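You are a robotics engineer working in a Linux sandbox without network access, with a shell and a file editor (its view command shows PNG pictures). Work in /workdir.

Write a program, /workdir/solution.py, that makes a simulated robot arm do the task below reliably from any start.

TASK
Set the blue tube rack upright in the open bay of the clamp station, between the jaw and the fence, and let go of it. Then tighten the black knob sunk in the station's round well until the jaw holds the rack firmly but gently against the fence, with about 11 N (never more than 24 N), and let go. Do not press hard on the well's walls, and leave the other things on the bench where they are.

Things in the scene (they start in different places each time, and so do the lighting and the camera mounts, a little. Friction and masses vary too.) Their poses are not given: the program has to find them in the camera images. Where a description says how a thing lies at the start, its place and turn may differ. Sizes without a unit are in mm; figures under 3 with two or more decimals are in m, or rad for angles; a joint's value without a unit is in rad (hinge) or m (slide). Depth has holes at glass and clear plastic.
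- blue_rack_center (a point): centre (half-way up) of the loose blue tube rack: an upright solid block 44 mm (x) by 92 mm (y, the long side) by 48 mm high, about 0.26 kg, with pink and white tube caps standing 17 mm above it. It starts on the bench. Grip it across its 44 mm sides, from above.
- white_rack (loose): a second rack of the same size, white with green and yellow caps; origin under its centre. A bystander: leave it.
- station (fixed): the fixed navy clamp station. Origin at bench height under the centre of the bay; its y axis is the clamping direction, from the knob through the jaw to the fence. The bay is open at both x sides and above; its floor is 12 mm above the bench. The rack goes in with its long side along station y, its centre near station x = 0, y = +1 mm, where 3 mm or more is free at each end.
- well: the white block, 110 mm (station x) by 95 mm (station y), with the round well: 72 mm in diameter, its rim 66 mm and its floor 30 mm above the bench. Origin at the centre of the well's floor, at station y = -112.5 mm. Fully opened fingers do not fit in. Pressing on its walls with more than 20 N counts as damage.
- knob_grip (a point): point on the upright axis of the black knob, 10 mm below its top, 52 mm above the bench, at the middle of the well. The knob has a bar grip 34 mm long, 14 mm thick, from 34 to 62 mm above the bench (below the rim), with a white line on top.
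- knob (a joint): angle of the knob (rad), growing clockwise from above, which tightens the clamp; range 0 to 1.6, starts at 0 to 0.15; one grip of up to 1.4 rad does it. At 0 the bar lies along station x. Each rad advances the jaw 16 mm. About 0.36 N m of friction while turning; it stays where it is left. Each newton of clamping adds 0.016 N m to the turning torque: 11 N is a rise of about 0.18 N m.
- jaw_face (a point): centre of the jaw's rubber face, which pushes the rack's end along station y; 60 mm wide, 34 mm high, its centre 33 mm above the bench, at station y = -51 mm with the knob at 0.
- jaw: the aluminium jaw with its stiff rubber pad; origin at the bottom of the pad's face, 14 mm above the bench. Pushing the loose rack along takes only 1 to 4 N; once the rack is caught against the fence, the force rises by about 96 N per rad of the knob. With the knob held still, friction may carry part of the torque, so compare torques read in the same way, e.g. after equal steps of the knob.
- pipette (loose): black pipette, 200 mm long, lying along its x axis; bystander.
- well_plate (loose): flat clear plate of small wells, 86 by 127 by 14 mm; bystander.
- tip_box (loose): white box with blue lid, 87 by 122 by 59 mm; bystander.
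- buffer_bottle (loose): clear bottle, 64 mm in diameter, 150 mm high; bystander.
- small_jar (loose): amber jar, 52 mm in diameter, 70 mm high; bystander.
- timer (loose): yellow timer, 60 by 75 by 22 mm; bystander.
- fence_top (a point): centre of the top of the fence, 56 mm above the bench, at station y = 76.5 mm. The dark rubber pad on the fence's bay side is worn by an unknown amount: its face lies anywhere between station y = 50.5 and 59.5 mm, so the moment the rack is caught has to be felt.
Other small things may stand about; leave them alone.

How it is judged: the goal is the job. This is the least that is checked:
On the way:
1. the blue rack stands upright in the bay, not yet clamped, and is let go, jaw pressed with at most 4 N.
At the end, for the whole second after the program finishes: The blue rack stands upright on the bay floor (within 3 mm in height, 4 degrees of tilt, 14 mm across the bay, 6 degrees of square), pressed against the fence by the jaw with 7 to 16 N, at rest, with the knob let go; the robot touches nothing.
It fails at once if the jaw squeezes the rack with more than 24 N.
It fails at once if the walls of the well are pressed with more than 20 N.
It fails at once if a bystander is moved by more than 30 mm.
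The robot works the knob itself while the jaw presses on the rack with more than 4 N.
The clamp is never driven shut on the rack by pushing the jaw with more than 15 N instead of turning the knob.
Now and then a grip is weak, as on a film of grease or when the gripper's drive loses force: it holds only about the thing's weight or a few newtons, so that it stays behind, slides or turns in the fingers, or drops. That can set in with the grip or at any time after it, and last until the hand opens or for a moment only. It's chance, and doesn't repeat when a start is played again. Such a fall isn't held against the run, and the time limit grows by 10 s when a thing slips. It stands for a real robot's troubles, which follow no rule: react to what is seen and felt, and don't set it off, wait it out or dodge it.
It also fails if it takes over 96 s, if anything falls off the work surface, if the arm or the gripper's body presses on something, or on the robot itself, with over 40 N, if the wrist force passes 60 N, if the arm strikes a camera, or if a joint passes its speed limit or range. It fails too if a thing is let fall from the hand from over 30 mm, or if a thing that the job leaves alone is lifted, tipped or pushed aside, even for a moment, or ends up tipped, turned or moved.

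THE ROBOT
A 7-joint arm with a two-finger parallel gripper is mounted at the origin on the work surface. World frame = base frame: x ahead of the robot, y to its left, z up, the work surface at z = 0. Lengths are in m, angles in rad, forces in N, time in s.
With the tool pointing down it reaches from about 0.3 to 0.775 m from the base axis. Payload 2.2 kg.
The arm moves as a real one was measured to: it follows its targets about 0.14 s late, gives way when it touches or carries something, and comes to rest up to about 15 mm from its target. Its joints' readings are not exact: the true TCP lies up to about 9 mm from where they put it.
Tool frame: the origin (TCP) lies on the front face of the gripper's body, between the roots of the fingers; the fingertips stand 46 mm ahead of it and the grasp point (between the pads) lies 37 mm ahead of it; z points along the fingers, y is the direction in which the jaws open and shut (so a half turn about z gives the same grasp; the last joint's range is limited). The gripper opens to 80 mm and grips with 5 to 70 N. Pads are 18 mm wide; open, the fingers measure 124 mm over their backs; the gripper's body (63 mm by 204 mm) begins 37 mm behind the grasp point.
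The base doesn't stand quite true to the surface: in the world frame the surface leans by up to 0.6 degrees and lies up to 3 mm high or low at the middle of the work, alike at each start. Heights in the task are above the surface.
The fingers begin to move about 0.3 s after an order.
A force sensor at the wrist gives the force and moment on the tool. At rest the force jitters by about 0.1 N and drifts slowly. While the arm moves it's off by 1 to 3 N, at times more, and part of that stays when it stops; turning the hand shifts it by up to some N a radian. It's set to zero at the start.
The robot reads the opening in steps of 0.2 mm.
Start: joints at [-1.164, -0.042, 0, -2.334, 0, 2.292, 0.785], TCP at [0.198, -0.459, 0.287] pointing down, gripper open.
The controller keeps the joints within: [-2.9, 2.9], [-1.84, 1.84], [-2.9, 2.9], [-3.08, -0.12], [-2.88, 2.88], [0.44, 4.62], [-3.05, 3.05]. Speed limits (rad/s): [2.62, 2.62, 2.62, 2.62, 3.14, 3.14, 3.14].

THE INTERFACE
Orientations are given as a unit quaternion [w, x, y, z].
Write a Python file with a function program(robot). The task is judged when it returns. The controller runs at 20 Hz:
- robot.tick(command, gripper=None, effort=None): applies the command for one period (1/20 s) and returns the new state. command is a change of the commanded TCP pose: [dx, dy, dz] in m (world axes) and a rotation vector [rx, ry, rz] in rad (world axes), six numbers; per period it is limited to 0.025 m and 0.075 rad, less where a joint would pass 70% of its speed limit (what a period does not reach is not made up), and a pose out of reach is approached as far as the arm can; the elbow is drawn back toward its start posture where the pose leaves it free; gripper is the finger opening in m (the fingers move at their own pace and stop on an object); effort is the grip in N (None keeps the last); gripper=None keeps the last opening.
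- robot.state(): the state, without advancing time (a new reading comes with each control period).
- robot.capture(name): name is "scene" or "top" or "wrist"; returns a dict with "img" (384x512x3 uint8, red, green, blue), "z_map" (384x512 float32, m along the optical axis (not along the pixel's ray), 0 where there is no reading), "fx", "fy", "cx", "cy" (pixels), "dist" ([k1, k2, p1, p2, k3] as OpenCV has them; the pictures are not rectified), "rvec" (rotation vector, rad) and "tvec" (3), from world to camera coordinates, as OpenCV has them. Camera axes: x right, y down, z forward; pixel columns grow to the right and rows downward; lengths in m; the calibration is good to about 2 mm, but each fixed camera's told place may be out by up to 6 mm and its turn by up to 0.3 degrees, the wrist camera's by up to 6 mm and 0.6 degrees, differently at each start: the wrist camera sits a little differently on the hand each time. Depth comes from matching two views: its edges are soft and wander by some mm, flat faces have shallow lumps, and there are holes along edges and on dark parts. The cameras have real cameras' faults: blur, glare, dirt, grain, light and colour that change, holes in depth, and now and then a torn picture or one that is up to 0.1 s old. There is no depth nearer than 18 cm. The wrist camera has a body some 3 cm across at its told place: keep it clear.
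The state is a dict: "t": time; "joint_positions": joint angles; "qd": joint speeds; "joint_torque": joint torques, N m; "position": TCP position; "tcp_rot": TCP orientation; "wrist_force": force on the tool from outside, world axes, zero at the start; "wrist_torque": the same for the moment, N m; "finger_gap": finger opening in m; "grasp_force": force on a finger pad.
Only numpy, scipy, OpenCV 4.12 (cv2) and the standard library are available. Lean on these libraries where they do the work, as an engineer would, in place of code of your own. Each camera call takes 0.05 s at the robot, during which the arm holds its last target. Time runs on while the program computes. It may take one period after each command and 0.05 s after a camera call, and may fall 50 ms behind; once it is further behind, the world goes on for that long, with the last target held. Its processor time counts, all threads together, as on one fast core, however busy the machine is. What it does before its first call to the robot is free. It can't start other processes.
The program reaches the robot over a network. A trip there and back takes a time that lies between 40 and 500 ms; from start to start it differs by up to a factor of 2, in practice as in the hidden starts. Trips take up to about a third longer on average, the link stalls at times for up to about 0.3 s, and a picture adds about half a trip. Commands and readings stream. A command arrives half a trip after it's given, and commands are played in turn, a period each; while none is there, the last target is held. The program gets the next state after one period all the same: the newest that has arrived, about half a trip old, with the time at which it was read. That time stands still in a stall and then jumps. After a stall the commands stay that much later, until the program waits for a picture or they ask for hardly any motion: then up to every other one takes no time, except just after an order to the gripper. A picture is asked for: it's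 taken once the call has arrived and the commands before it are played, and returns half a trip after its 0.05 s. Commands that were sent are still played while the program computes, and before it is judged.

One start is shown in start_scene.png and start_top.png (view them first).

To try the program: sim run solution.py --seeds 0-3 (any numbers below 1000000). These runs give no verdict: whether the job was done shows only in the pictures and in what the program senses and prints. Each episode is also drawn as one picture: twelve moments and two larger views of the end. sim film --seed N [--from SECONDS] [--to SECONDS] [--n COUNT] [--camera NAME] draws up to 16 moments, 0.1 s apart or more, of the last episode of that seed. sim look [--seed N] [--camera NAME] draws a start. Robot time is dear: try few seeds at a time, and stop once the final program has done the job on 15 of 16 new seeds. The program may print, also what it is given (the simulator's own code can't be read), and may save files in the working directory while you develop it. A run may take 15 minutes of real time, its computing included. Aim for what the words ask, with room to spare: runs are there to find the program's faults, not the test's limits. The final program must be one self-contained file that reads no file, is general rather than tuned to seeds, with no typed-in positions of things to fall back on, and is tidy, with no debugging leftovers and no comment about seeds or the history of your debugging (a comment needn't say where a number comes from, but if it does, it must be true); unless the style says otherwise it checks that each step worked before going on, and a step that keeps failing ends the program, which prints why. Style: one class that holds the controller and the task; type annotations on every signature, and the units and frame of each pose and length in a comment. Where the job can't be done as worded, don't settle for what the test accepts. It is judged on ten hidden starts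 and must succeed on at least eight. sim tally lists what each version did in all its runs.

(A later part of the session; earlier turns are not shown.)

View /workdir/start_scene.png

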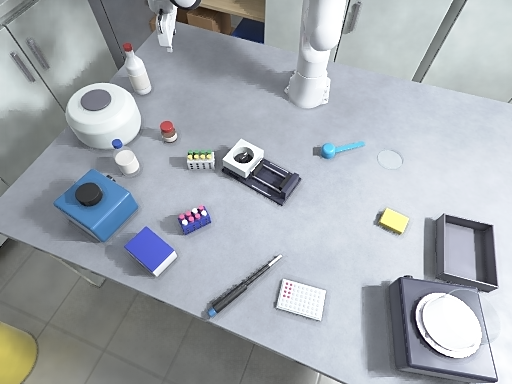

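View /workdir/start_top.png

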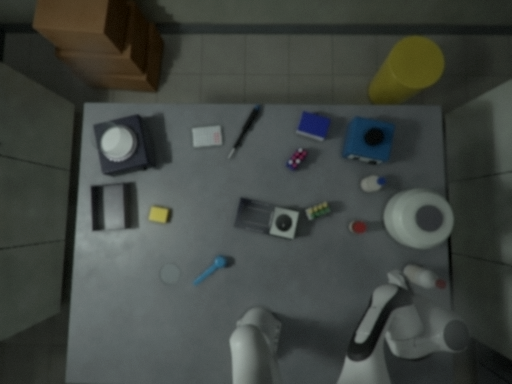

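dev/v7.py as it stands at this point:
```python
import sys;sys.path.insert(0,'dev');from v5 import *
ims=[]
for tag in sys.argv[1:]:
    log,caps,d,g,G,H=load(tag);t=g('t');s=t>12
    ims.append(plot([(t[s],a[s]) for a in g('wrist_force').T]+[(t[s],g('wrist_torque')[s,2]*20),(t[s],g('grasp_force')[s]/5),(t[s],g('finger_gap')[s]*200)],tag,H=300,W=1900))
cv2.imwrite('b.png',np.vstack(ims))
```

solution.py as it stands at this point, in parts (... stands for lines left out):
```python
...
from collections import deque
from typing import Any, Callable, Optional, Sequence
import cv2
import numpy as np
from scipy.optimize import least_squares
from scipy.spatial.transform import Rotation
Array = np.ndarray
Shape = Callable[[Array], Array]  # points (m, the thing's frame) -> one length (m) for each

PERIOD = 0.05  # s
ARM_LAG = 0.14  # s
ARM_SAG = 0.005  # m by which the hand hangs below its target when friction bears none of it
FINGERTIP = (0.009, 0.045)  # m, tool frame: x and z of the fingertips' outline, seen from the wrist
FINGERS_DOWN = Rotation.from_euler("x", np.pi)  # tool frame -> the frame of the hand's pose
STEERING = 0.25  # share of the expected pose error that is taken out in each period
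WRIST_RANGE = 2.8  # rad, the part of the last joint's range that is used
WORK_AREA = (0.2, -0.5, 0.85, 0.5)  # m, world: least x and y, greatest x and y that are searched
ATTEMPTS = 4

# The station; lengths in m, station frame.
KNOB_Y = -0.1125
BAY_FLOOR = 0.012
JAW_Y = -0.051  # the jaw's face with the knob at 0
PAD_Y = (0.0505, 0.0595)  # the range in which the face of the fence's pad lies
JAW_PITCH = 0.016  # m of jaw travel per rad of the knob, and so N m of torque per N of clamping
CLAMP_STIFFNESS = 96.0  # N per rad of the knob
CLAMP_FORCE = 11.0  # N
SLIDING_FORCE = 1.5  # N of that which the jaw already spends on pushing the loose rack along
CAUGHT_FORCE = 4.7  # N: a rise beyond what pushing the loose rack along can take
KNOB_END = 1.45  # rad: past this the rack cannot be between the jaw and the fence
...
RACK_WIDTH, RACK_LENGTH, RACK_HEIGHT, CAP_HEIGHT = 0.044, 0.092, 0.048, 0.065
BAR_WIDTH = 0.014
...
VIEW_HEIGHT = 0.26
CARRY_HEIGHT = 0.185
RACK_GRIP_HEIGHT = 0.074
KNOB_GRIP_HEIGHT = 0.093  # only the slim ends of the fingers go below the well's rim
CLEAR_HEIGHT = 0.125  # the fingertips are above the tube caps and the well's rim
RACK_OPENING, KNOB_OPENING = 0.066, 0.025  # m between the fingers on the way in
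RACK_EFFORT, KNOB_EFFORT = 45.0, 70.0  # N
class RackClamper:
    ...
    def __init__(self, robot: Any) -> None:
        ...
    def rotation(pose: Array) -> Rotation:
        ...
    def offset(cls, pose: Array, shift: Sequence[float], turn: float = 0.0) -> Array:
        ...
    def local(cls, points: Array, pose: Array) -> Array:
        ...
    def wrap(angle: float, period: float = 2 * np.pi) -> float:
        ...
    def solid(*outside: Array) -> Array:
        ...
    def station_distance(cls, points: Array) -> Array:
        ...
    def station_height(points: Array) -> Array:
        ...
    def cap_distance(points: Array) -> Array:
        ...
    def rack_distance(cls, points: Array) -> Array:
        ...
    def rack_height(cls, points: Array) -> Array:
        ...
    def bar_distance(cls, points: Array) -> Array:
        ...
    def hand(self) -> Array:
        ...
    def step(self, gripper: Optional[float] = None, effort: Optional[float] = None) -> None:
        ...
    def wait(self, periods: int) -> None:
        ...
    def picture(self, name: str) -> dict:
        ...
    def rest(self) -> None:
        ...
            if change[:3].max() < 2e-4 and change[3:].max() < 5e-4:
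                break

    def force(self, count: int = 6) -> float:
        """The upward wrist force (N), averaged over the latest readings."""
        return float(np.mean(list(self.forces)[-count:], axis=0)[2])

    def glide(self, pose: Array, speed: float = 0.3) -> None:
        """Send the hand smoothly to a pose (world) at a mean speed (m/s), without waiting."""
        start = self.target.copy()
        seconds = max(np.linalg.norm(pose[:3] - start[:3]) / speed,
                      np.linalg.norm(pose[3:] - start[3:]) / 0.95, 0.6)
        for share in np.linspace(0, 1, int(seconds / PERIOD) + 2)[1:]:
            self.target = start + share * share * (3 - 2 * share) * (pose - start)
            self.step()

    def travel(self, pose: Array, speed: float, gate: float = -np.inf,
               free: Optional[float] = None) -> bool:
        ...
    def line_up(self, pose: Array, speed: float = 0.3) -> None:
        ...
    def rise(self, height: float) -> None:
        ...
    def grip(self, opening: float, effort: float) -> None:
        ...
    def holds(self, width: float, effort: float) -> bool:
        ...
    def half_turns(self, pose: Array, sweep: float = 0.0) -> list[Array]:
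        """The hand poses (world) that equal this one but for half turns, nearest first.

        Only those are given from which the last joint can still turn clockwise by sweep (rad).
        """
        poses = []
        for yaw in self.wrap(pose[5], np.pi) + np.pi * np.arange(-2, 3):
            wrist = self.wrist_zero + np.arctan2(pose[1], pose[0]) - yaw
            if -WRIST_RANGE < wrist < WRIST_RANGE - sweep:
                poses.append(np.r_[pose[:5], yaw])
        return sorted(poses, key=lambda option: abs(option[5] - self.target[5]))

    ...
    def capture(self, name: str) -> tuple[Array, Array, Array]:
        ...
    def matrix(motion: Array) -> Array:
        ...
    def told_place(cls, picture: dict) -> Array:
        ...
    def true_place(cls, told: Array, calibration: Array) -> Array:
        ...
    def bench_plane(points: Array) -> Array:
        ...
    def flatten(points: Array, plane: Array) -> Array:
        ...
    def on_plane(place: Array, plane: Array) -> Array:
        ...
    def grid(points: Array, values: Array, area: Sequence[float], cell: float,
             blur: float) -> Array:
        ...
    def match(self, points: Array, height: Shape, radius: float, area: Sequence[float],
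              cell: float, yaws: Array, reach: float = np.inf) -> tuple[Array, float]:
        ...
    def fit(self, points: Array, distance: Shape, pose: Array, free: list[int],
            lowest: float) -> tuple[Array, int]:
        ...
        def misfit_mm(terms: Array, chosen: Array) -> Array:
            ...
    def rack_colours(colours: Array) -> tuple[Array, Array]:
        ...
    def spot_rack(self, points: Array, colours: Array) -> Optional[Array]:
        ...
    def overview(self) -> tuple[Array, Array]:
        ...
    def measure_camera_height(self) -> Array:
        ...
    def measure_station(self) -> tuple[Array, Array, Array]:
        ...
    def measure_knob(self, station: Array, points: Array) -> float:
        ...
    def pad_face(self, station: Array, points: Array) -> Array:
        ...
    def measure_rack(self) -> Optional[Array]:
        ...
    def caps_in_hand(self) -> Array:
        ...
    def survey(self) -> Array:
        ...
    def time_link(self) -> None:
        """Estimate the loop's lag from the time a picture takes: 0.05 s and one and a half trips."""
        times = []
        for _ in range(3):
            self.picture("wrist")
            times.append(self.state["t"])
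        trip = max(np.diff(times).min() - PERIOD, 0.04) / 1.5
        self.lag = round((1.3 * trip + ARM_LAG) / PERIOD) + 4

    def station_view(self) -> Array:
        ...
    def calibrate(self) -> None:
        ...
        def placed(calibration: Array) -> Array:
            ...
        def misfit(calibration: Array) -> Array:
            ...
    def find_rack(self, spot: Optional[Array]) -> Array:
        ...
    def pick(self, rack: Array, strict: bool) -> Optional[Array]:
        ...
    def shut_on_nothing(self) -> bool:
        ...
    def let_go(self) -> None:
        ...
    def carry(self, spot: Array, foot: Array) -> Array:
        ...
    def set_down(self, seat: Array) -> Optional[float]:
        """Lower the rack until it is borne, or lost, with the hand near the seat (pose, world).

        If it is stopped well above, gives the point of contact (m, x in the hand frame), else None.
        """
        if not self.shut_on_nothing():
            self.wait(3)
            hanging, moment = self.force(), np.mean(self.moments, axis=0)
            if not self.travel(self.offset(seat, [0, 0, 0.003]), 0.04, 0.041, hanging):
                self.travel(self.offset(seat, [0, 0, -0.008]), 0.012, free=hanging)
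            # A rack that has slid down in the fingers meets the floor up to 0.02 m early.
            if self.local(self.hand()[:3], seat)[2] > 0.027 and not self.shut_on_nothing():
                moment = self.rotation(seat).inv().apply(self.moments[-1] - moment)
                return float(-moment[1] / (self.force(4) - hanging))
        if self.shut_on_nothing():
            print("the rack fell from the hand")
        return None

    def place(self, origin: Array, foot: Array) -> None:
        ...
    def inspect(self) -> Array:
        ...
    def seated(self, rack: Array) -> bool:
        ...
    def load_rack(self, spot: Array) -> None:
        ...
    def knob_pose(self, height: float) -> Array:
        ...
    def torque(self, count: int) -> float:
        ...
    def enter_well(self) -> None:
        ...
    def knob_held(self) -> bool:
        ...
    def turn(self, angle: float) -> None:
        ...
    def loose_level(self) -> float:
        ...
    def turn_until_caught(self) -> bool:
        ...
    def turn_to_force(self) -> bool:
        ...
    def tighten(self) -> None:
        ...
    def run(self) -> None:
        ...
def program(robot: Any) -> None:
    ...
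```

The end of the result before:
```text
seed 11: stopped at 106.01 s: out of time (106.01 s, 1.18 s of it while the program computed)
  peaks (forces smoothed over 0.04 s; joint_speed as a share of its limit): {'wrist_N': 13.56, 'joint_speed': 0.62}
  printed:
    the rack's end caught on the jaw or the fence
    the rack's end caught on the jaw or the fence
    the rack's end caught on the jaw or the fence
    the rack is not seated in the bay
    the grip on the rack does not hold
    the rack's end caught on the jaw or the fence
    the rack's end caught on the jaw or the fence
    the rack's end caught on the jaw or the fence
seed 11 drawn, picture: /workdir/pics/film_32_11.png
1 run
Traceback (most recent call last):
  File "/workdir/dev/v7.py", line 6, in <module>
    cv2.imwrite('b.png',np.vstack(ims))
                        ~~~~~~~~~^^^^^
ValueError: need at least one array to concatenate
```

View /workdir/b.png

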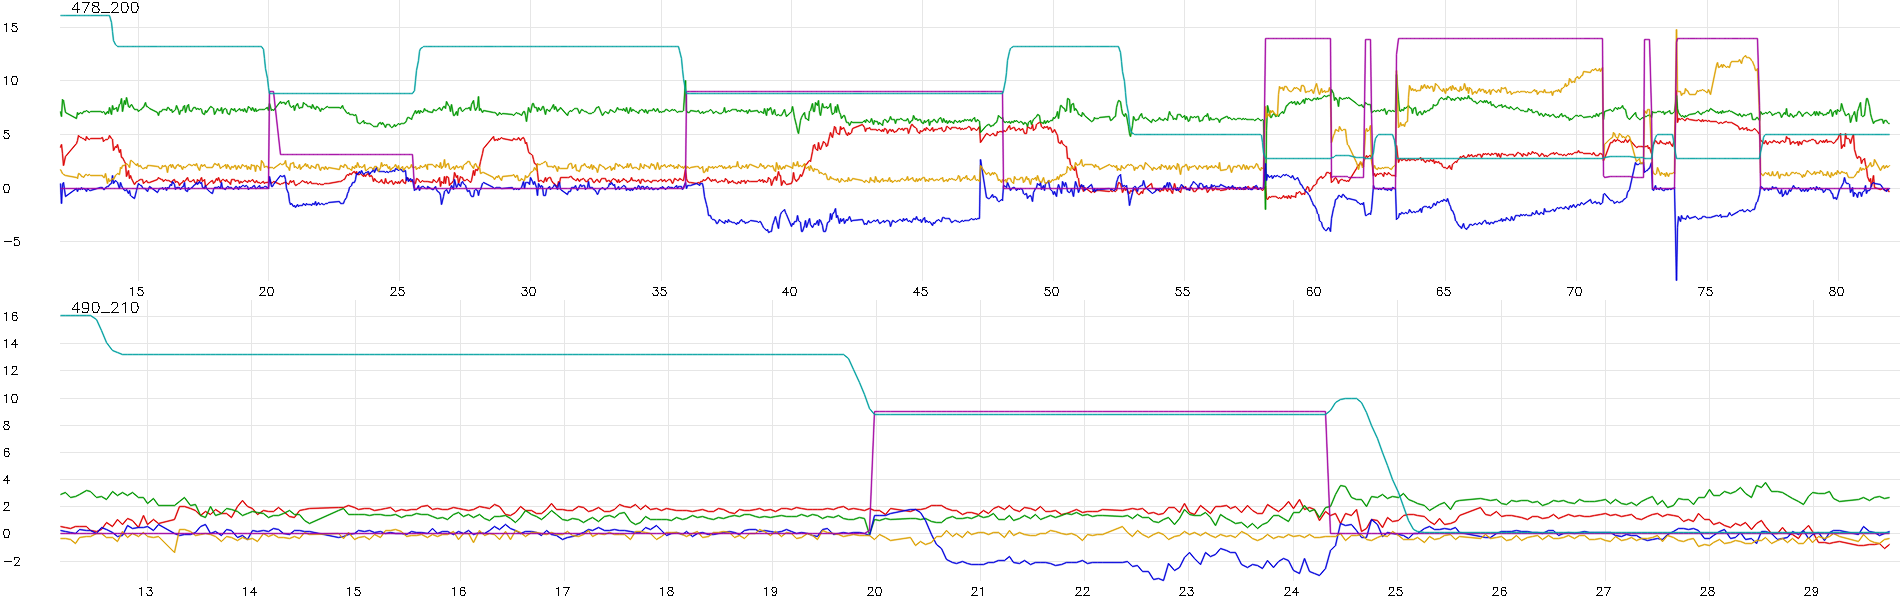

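```bash
cd /workdir; cat > dev/probe3.py <<'E'
def dev_run(o):
    np.set_printoptions(precision=3,suppress=True)
    o.time_link();spot=o.survey();o.calibrate();rack=o.find_rack(spot);foot=o.pick(rack,True)
    middle=(JAW_Y+JAW_PITCH*o.knob_angle+o.pad_y)/2
    seat=o.carry(o.offset(o.station,[0,middle,BAY_FLOOR]),foot)
    for dx in(.008,-.008,.0055,-.0055):
        s=o.offset(seat,[dx,0,0]);o.line_up(s,.2);o.wait(3);f0=np.mean(o.forces,0);m0=np.mean(o.moments,0)
        c=o.set_down(s);R=o.rotation(seat).inv()
        print(dx,c,'z',o.local(o.hand()[:3],seat),'F',R.apply(np.mean(list(o.forces)[-4:],0)-f0),'M',R.apply(np.mean(list(o.moments)[-4:],0)-m0));o.rise(CARRY_HEIGHT)
    o.line_up(seat,.2);o.set_down(seat);o.let_go()
E
cat solution.py dev/probe3.py dev/wrap.py > dev/t.py; sim run dev/t.py --seeds 11
```

```text
seed 11: ran (57.94 s, 0.87 s of it while the program computed)
  peaks (forces smoothed over 0.04 s; joint_speed as a share of its limit): {'wrist_N': 11.76, 'joint_speed': 0.45}
  printed:
    0.008 -0.05746655634566842 z [0.007 0.    0.038] F [-4.159  4.569 10.301] M [1.107 0.59  0.134]
    -0.008 -0.1299047598270652 z [-0.008 -0.     0.037] F [-3.353  3.553 10.087] M [ 0.896  1.302 -0.163]
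    0.0055 -0.05867645152562204 z [0.005 0.    0.037] F [-5.122  5.549 11.444] M [1.293 0.696 0.22 ]
    -0.0055 None z [-0.006 -0.001  0.   ] F [-0.549  0.759  3.206] M [0.237 0.053 0.019]
    tag 490_210 t 56.5833
seed 11 drawn, picture: /workdir/pics/film_33_11.png
1 run
```

```bash
cd /workdir; cat dev/e.py - > dev/ed.py <<'EOF'
between('            hanging, moment = self.force()','        if self.shut_on_nothing():\n            print("the rack fell','''            hanging, wrench = self.force(), self.wrench(seat)
            if not self.travel(self.offset(seat, [0, 0, 0.003]), 0.04, 0.041, hanging):
                self.travel(self.offset(seat, [0, 0, -0.008]), 0.012, free=hanging)
            # A rack that has slid down in the fingers meets the floor up to 0.02 m early.
            if self.local(self.hand()[:3], seat)[2] > 0.027 and not self.shut_on_nothing():
                force, moment = self.wrench(seat) - wrench
                lever = SENSOR_HEIGHT + RACK_GRIP_HEIGHT  # m from the sensor to the rack's foot
                return float(-(moment[1] + lever * force[0]) / force[2])
''')
rep('''    def glide(self''','''    def wrench(self, pose: Array) -> Array:
        """The latest wrist force (N) and moment (N m), as two rows, on the axes of a pose."""
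        means = [np.mean(list(readings)[-4:], axis=0) for readings in (self.forces, self.moments)]
        return self.rotation(pose).inv().apply(means)

    def glide(self''')
rep('''FINGERS_DOWN =''','''SENSOR_HEIGHT = 0.171  # m behind the TCP: the point about which the wrist's moment is read
FINGERS_DOWN =''')
rep('''        return sorted(poses, key=lambda option: abs(option[5] - self.target[5]))''','''        order = np.argsort([abs(option[5] - self.target[5]) for option in poses])
        return [poses[index] for index in order]''')
rep('''"""Estimate the loop's lag from the time a picture takes: 0.05 s and one and a half trips."""''','''"""Estimate the loop's lag from the time a picture takes: 0.05 s and 1.5 trips."""''')
save()
EOF
python3 dev/ed.py; awk 'length>100{print FILENAME": "FNR}' solution.py; (cat solution.py dev/wrap.py; echo "FAULT='over shift';SHIFT=-.008"; cat dev/fault.py) > dev/f.py; rm -f b.png; sim run dev/f.py --seeds 11 | tee out.txt; python3 dev/v7.py $(grep -oP 'tag \K\S+' out.txt)
```

View /workdir/b.png

```text
seed 11: ran (69.64 s, 1.25 s of it while the program computed)
  peaks (forces smoothed over 0.04 s; joint_speed as a share of its limit): {'wrist_N': 11.71, 'joint_speed': 0.45}
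  printed:
    the rack's end caught on the jaw or the fence
    the rack's end caught on the jaw or the fence
    INJ overturn
    clamped with about 11.2 N
    done: the rack is seen -0.0 mm from the fence's pad and 0.6 mm off the bay's middle
    tag 490_210 t 68.2333
seed 11 drawn, picture: /workdir/pics/film_34_11.png
1 run
```

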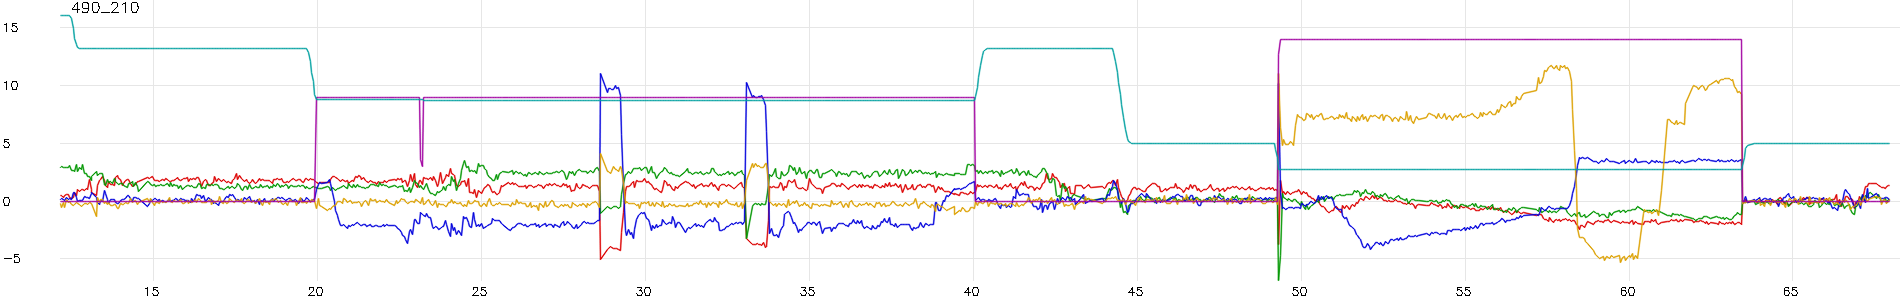

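```bash
cd /workdir; md5sum solution.py; sim run solution.py --seeds 100-103 | tee fin1.txt
```

```bash
cd /workdir; sim run solution.py --seeds 104-107 | tee fin2.txt
```

```text
d82f69a70e2d93e66f1e75b070904395  solution.py
seed 100: ran (57.88 s, 1.24 s of it while the program computed)
  peaks (forces smoothed over 0.04 s; joint_speed as a share of its limit): {'wrist_N': 5.13, 'joint_speed': 0.49}
  printed:
    clamped with about 10.6 N
    done: the rack is seen -0.2 mm from the fence's pad and 2.0 mm off the bay's middle
seed 101: ran (62.7 s, 1.2 s of it while the program computed)
  peaks (forces smoothed over 0.04 s; joint_speed as a share of its limit): {'wrist_N': 6.28, 'joint_speed': 0.43}
  printed:
    clamped with about 10.7 N
    done: the rack is seen -0.4 mm from the fence's pad and 2.1 mm off the bay's middle
seed 102: ran (64.47 s, 1.23 s of it while the program computed)
  peaks (forces smoothed over 0.04 s; joint_speed as a share of its limit): {'wrist_N': 6.0, 'joint_speed': 0.45}
  printed:
    clamped with about 11.2 N
    done: the rack is seen 0.0 mm from the fence's pad and 1.1 mm off the bay's middle
seed 103: ran (60.17 s, 1.19 s of it while the program computed)
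  peaks (forces smoothed over 0.04 s; joint_speed as a share of its limit): {'wrist_N': 3.8, 'joint_speed': 0.44}
  printed:
    clamped with about 11.2 N
    done: the rack is seen -0.3 mm from the fence's pad and 1.2 mm off the bay's middle
seed 100 drawn, picture: /workdir/pics/film_38_100.png
seed 101 drawn, picture: /workdir/pics/film_38_101.png
seed 102 drawn, picture: /workdir/pics/film_38_102.png
seed 103 drawn, picture: /workdir/pics/film_38_103.png
4 run
```

```text
seed 104: ran (58.58 s, 1.17 s of it while the program computed)
  peaks (forces smoothed over 0.04 s; joint_speed as a share of its limit): {'wrist_N': 5.67, 'joint_speed': 0.44}
  printed:
    clamped with about 10.4 N
    done: the rack is seen 0.4 mm from the fence's pad and 1.9 mm off the bay's middle
seed 105: ran (63.73 s, 1.16 s of it while the program computed)
  peaks (forces smoothed over 0.04 s; joint_speed as a share of its limit): {'wrist_N': 6.09, 'joint_speed': 0.44}
  printed:
    clamped with about 11.3 N
    done: the rack is seen -0.2 mm from the fence's pad and 0.5 mm off the bay's middle
seed 106: ran (56.52 s, 1.18 s of it while the program computed)
  peaks (forces smoothed over 0.04 s; joint_speed as a share of its limit): {'wrist_N': 7.28, 'joint_speed': 0.45}
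  printed:
    clamped with about 10.5 N
    done: the rack is seen 0.0 mm from the fence's pad and -0.3 mm off the bay's middle
seed 107: ran (62.3 s, 1.15 s of it while the program computed)
  peaks (forces smoothed over 0.04 s; joint_speed as a share of its limit): {'wrist_N': 5.63, 'joint_speed': 0.45}
  printed:
    clamped with about 11.6 N
    done: the rack is seen -0.1 mm from the fence's pad and 2.1 mm off the bay's middle
seed 104 drawn, picture: /workdir/pics/film_42_104.png
seed 105 drawn, picture: /workdir/pics/film_42_105.png
seed 106 drawn, picture: /workdir/pics/film_42_106.png
seed 107 drawn, picture: /workdir/pics/film_42_107.png
4 run
```

```bash
cd /workdir; sim run solution.py --seeds 108-111 | tee fin3.txt
```

```bash
cd /workdir; sim run solution.py --seeds 112-115 | tee fin4.txt; python3 - <<'E'
import cv2,glob,numpy as np
ims=[cv2.imread(glob.glob(f'pics/film_*_{s}.png')[0]) for s in range(100,116)]
w=[cv2.resize(i[675:,:600],(480,360),interpolation=cv2.INTER_AREA) for i in ims]
cv2.imwrite('a.png',np.vstack([np.hstack(w[i:i+4]) for i in range(0,16,4)]))
d=[]
for i in ims:
    a,b=i[:225,:300],i[450:675,900:1200];d.append(cv2.resize(cv2.absdiff(a,b),(480,360))*3//1)
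cv2.imwrite('b.png',np.vstack([np.hstack(d[i:i+4]) for i in range(0,16,4)]))
E
```

View /workdir/a.png

View /workdir/b.png

```text
seed 108: ran (60.33 s, 1.14 s of it while the program computed)
  peaks (forces smoothed over 0.04 s; joint_speed as a share of its limit): {'wrist_N': 8.5, 'joint_speed': 0.48}
  printed:
    clamped with about 11.1 N
    done: the rack is seen -1.1 mm from the fence's pad and -0.5 mm off the bay's middle
seed 109: ran (61.09 s, 1.13 s of it while the program computed)
  peaks (forces smoothed over 0.04 s; joint_speed as a share of its limit): {'wrist_N': 5.85, 'joint_speed': 0.44}
  printed:
    clamped with about 11.1 N
    done: the rack is seen -0.3 mm from the fence's pad and 1.5 mm off the bay's middle
seed 110: ran (76.33 s, 1.34 s of it while the program computed)
  peaks (forces smoothed over 0.04 s; joint_speed as a share of its limit): {'wrist_N': 4.42, 'joint_speed': 0.44}
  printed:
    the grip on the rack does not hold
    clamped with about 10.5 N
    done: the rack is seen 0.0 mm from the fence's pad and 1.5 mm off the bay's middle
seed 111: ran (56.73 s, 1.09 s of it while the program computed)
  peaks (forces smoothed over 0.04 s; joint_speed as a share of its limit): {'wrist_N': 5.48, 'joint_speed': 0.46}
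  printed:
    clamped with about 10.5 N
    done: the rack is seen -0.1 mm from the fence's pad and 0.9 mm off the bay's middle
seed 108 drawn, picture: /workdir/pics/film_46_108.png
seed 109 drawn, picture: /workdir/pics/film_46_109.png
seed 110 drawn, picture: /workdir/pics/film_46_110.png
seed 111 drawn, picture: /workdir/pics/film_46_111.png
4 run
```

```text
seed 112: ran (61.14 s, 1.18 s of it while the program computed)
  peaks (forces smoothed over 0.04 s; joint_speed as a share of its limit): {'wrist_N': 6.03, 'joint_speed': 0.58}
  printed:
    clamped with about 11.4 N
    done: the rack is seen -0.6 mm from the fence's pad and 0.8 mm off the bay's middle
seed 113: ran (56.09 s, 1.31 s of it while the program computed)
  peaks (forces smoothed over 0.04 s; joint_speed as a share of its limit): {'wrist_N': 9.34, 'joint_speed': 0.46}
  printed:
    clamped with about 10.6 N
    done: the rack is seen -0.6 mm from the fence's pad and 1.0 mm off the bay's middle
seed 114: ran (57.73 s, 1.27 s of it while the program computed)
  peaks (forces smoothed over 0.04 s; joint_speed as a share of its limit): {'wrist_N': 5.25, 'joint_speed': 0.44}
  printed:
    clamped with about 10.8 N
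    done: the rack is seen -0.1 mm from the fence's pad and 0.7 mm off the bay's middle
seed 115: ran (61.85 s, 1.18 s of it while the program computed)
  peaks (forces smoothed over 0.04 s; joint_speed as a share of its limit): {'wrist_N': 4.95, 'joint_speed': 0.43}
  printed:
    clamped with about 10.6 N
    done: the rack is seen -0.1 mm from the fence's pad and 0.4 mm off the bay's middle
seed 112 drawn, picture: /workdir/pics/film_50_112.png
seed 113 drawn, picture: /workdir/pics/film_50_113.png
seed 114 drawn, picture: /workdir/pics/film_50_114.png
seed 115 drawn, picture: /workdir/pics/film_50_115.png
4 run
```

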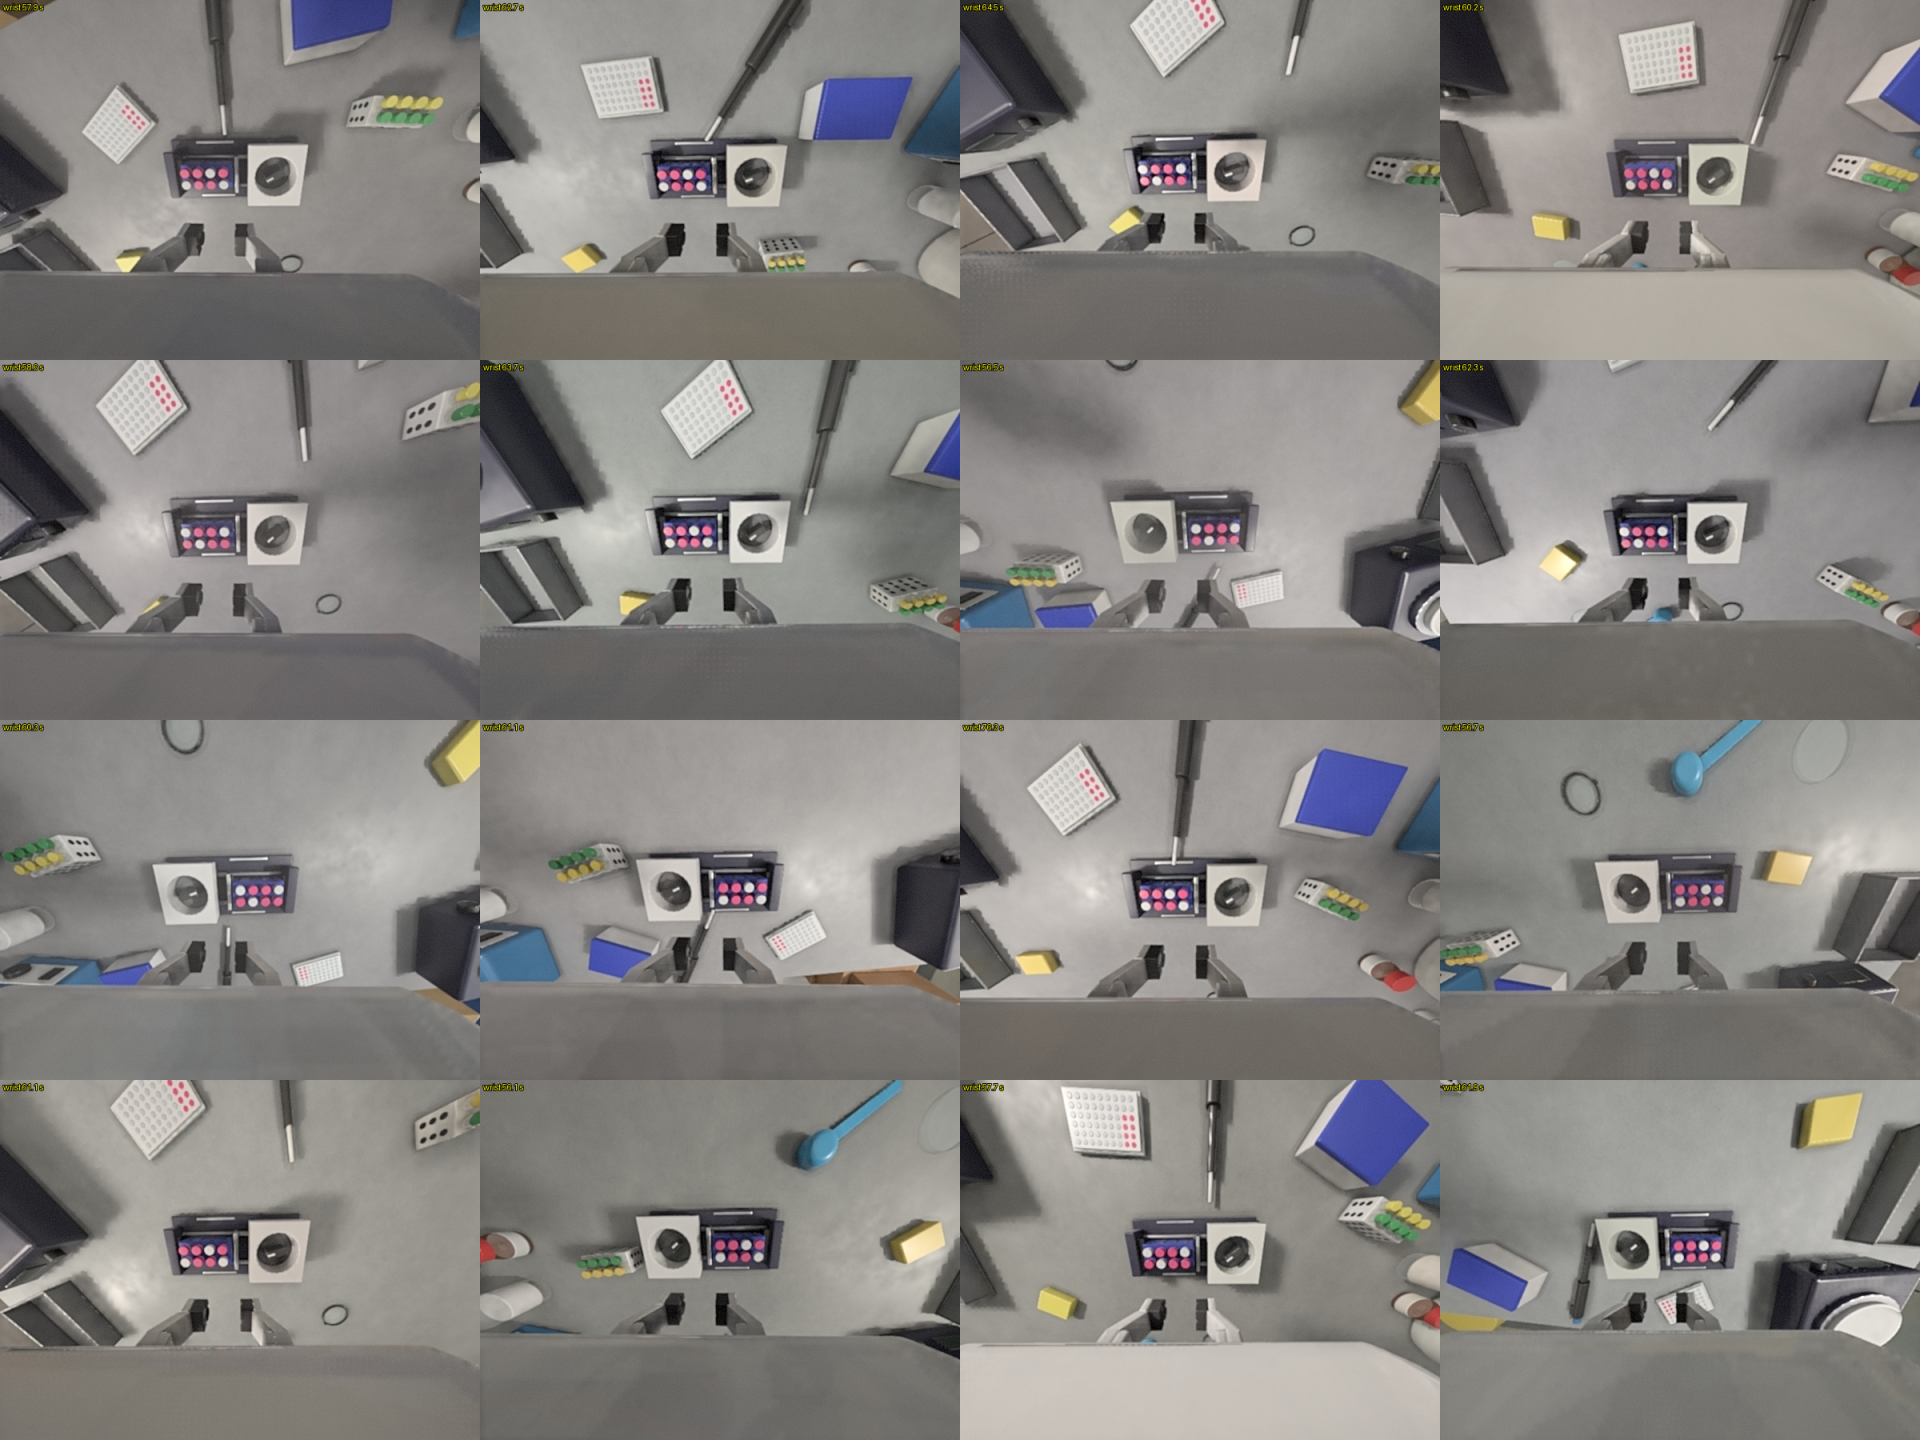

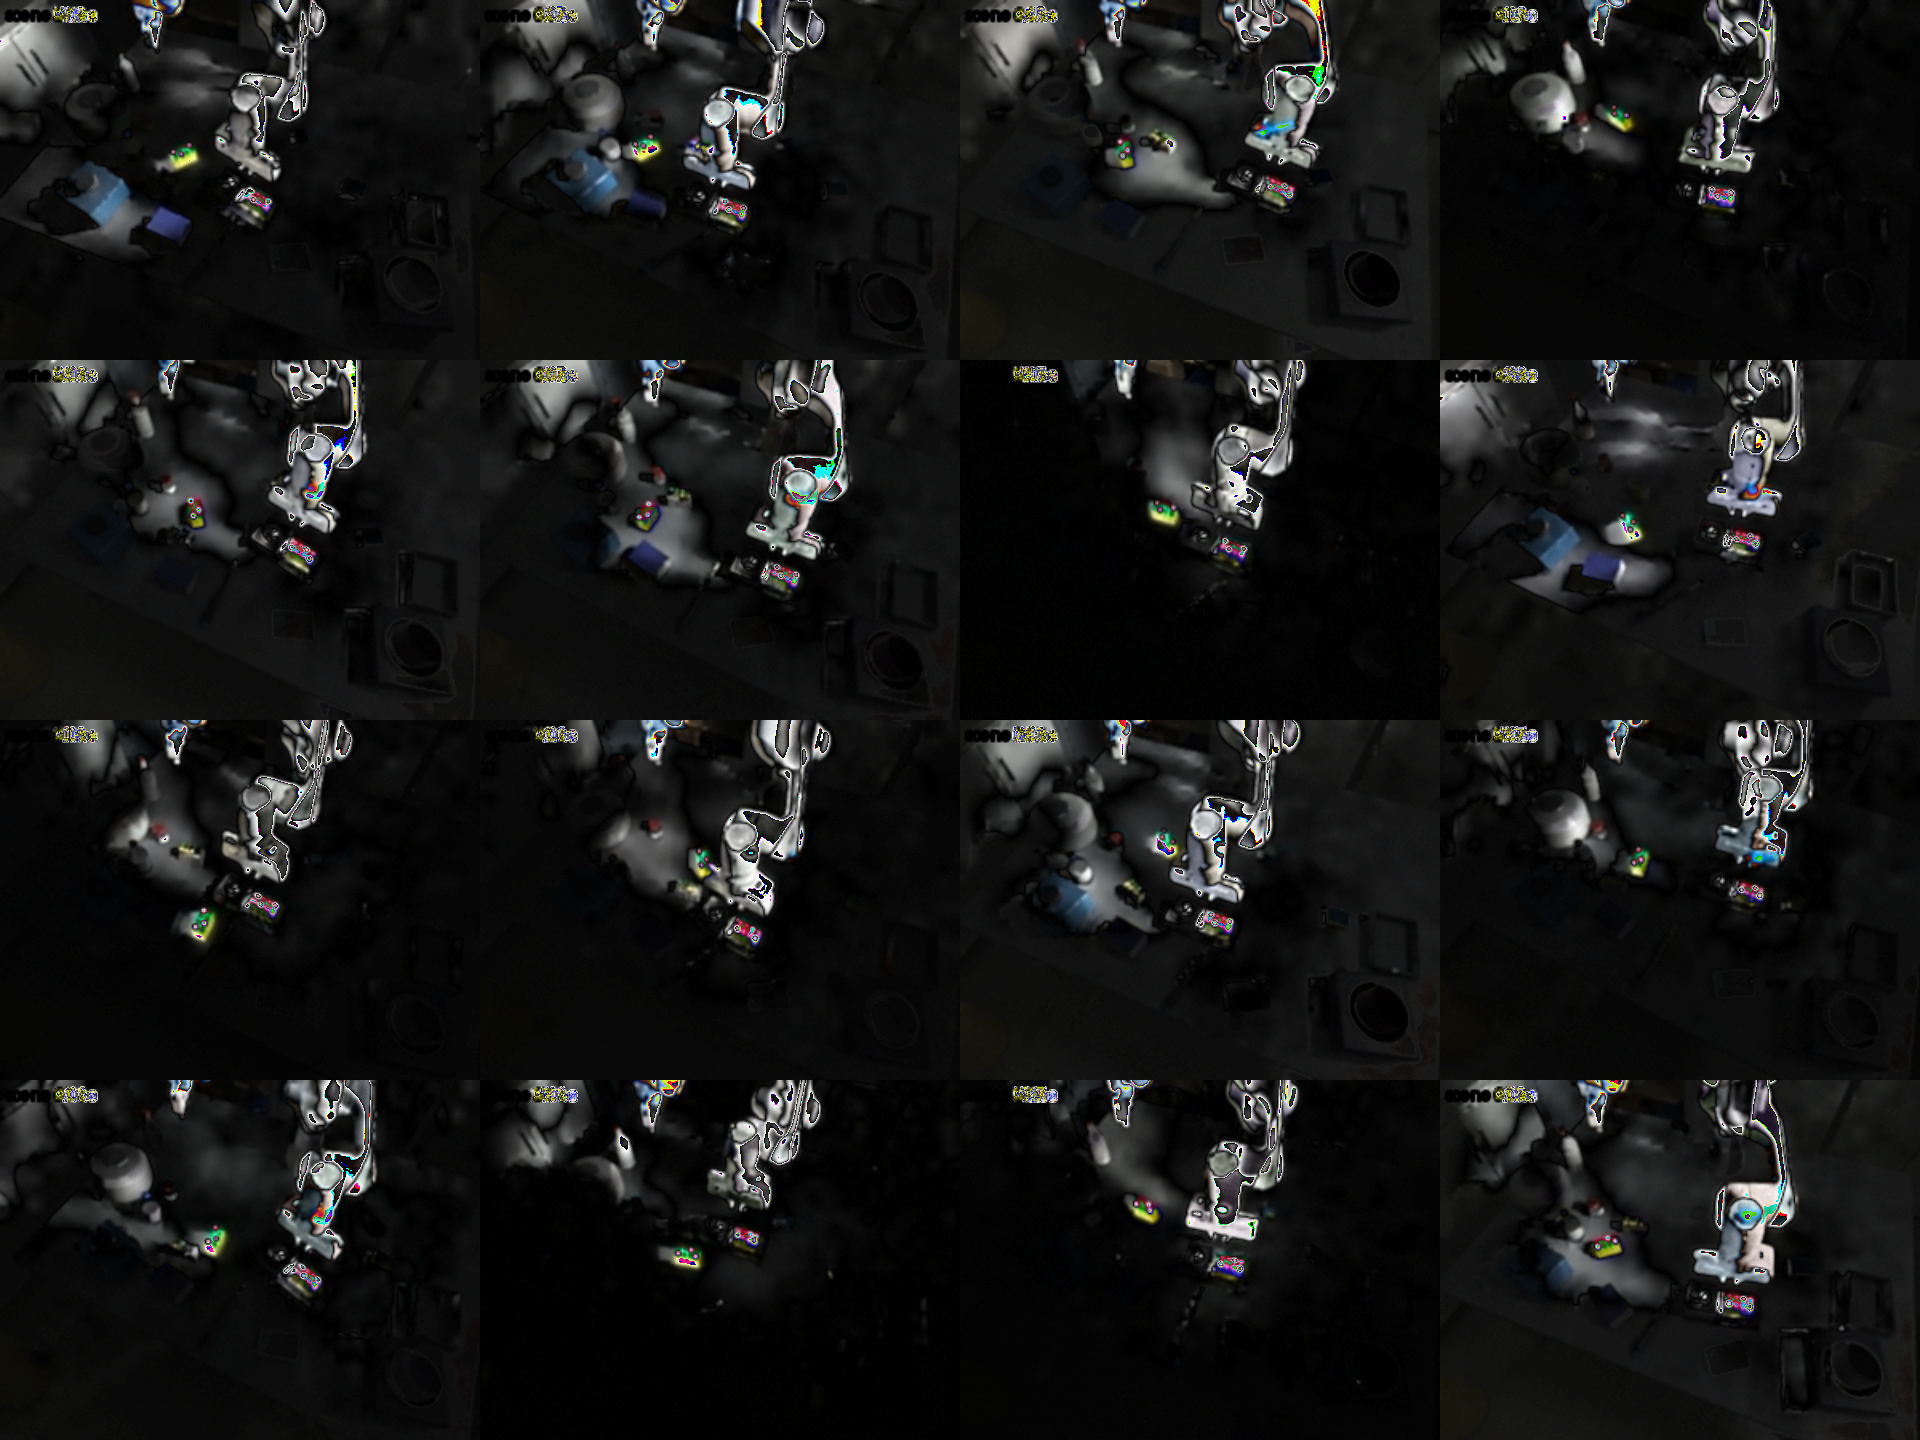

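```bash
cd /workdir; md5sum solution.py; grep -nE "DBG|seed|open\(|lambda" solution.py; python3 - <<'E'
import ast
t=ast.parse(open('solution.py').read())
print([n.name for n in ast.walk(t) if isinstance(n,ast.ClassDef)],[n.name for n in ast.walk(t) if isinstance(n,ast.FunctionDef) and (n.returns is None or any(a.annotation is None and a.arg not in('self','cls') for a in n.args.args))])
E
sim tally | tail -25; rm -rf data a*.png b.png m.png out.txt __pycache__
```

```text
d82f69a70e2d93e66f1e75b070904395  solution.py
['RackClamper'] []
versions 1-5: 15 runs
version 6, dev/t.py: 3 runs, on seeds 0-2; peak wrist force 15 N, highest fall 0 mm, largest shift of a thing to be left alone 0 mm
version 7, dev/t.py: 4 runs, on seeds 0,3-5; peak wrist force 16 N, highest fall 0 mm, largest shift of a thing to be left alone 0 mm
version 8, dev/t.py: 4 runs, on seeds 0,4,6-7; peak wrist force 9 N, highest fall 0 mm, largest shift of a thing to be left alone 0 mm
version 9, dev/f.py: 1 runs, on seeds 8; peak wrist force 8 N, highest fall 0 mm, largest shift of a thing to be left alone 0 mm
version 10, dev/f.py: 1 runs, on seeds 9; peak wrist force 4 N, highest fall 0 mm, largest shift of a thing to be left alone 0 mm
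version 11, dev/f.py: 1 runs, on seeds 10; peak wrist force 9 N, highest fall 37 mm, largest shift of a thing to be left alone 0 mm
version 12, dev/f.py: 1 runs, on seeds 8; peak wrist force 8 N, highest fall 0 mm, largest shift of a thing to be left alone 0 mm
version 13, dev/f.py: 1 runs, on seeds 11; peak wrist force 3 N, highest fall 17 mm, largest shift of a thing to be left alone 0 mm
version 14, dev/f.py: 1 runs, on seeds 11; peak wrist force 14 N, highest fall 0 mm, largest shift of a thing to be left alone 0 mm
version 15, dev/t.py: 1 runs, on seeds 11; peak wrist force 12 N, highest fall 0 mm, largest shift of a thing to be left alone 0 mm
version 16, dev/f.py: 1 runs, on seeds 11; peak wrist force 12 N, highest fall 0 mm, largest shift of a thing to be left alone 0 mm
version 17, solution.py as it stands: 16 runs, on seeds 100-115; peak wrist force 9 N, highest fall 0 mm, largest shift of a thing to be left alone 0 mm
```

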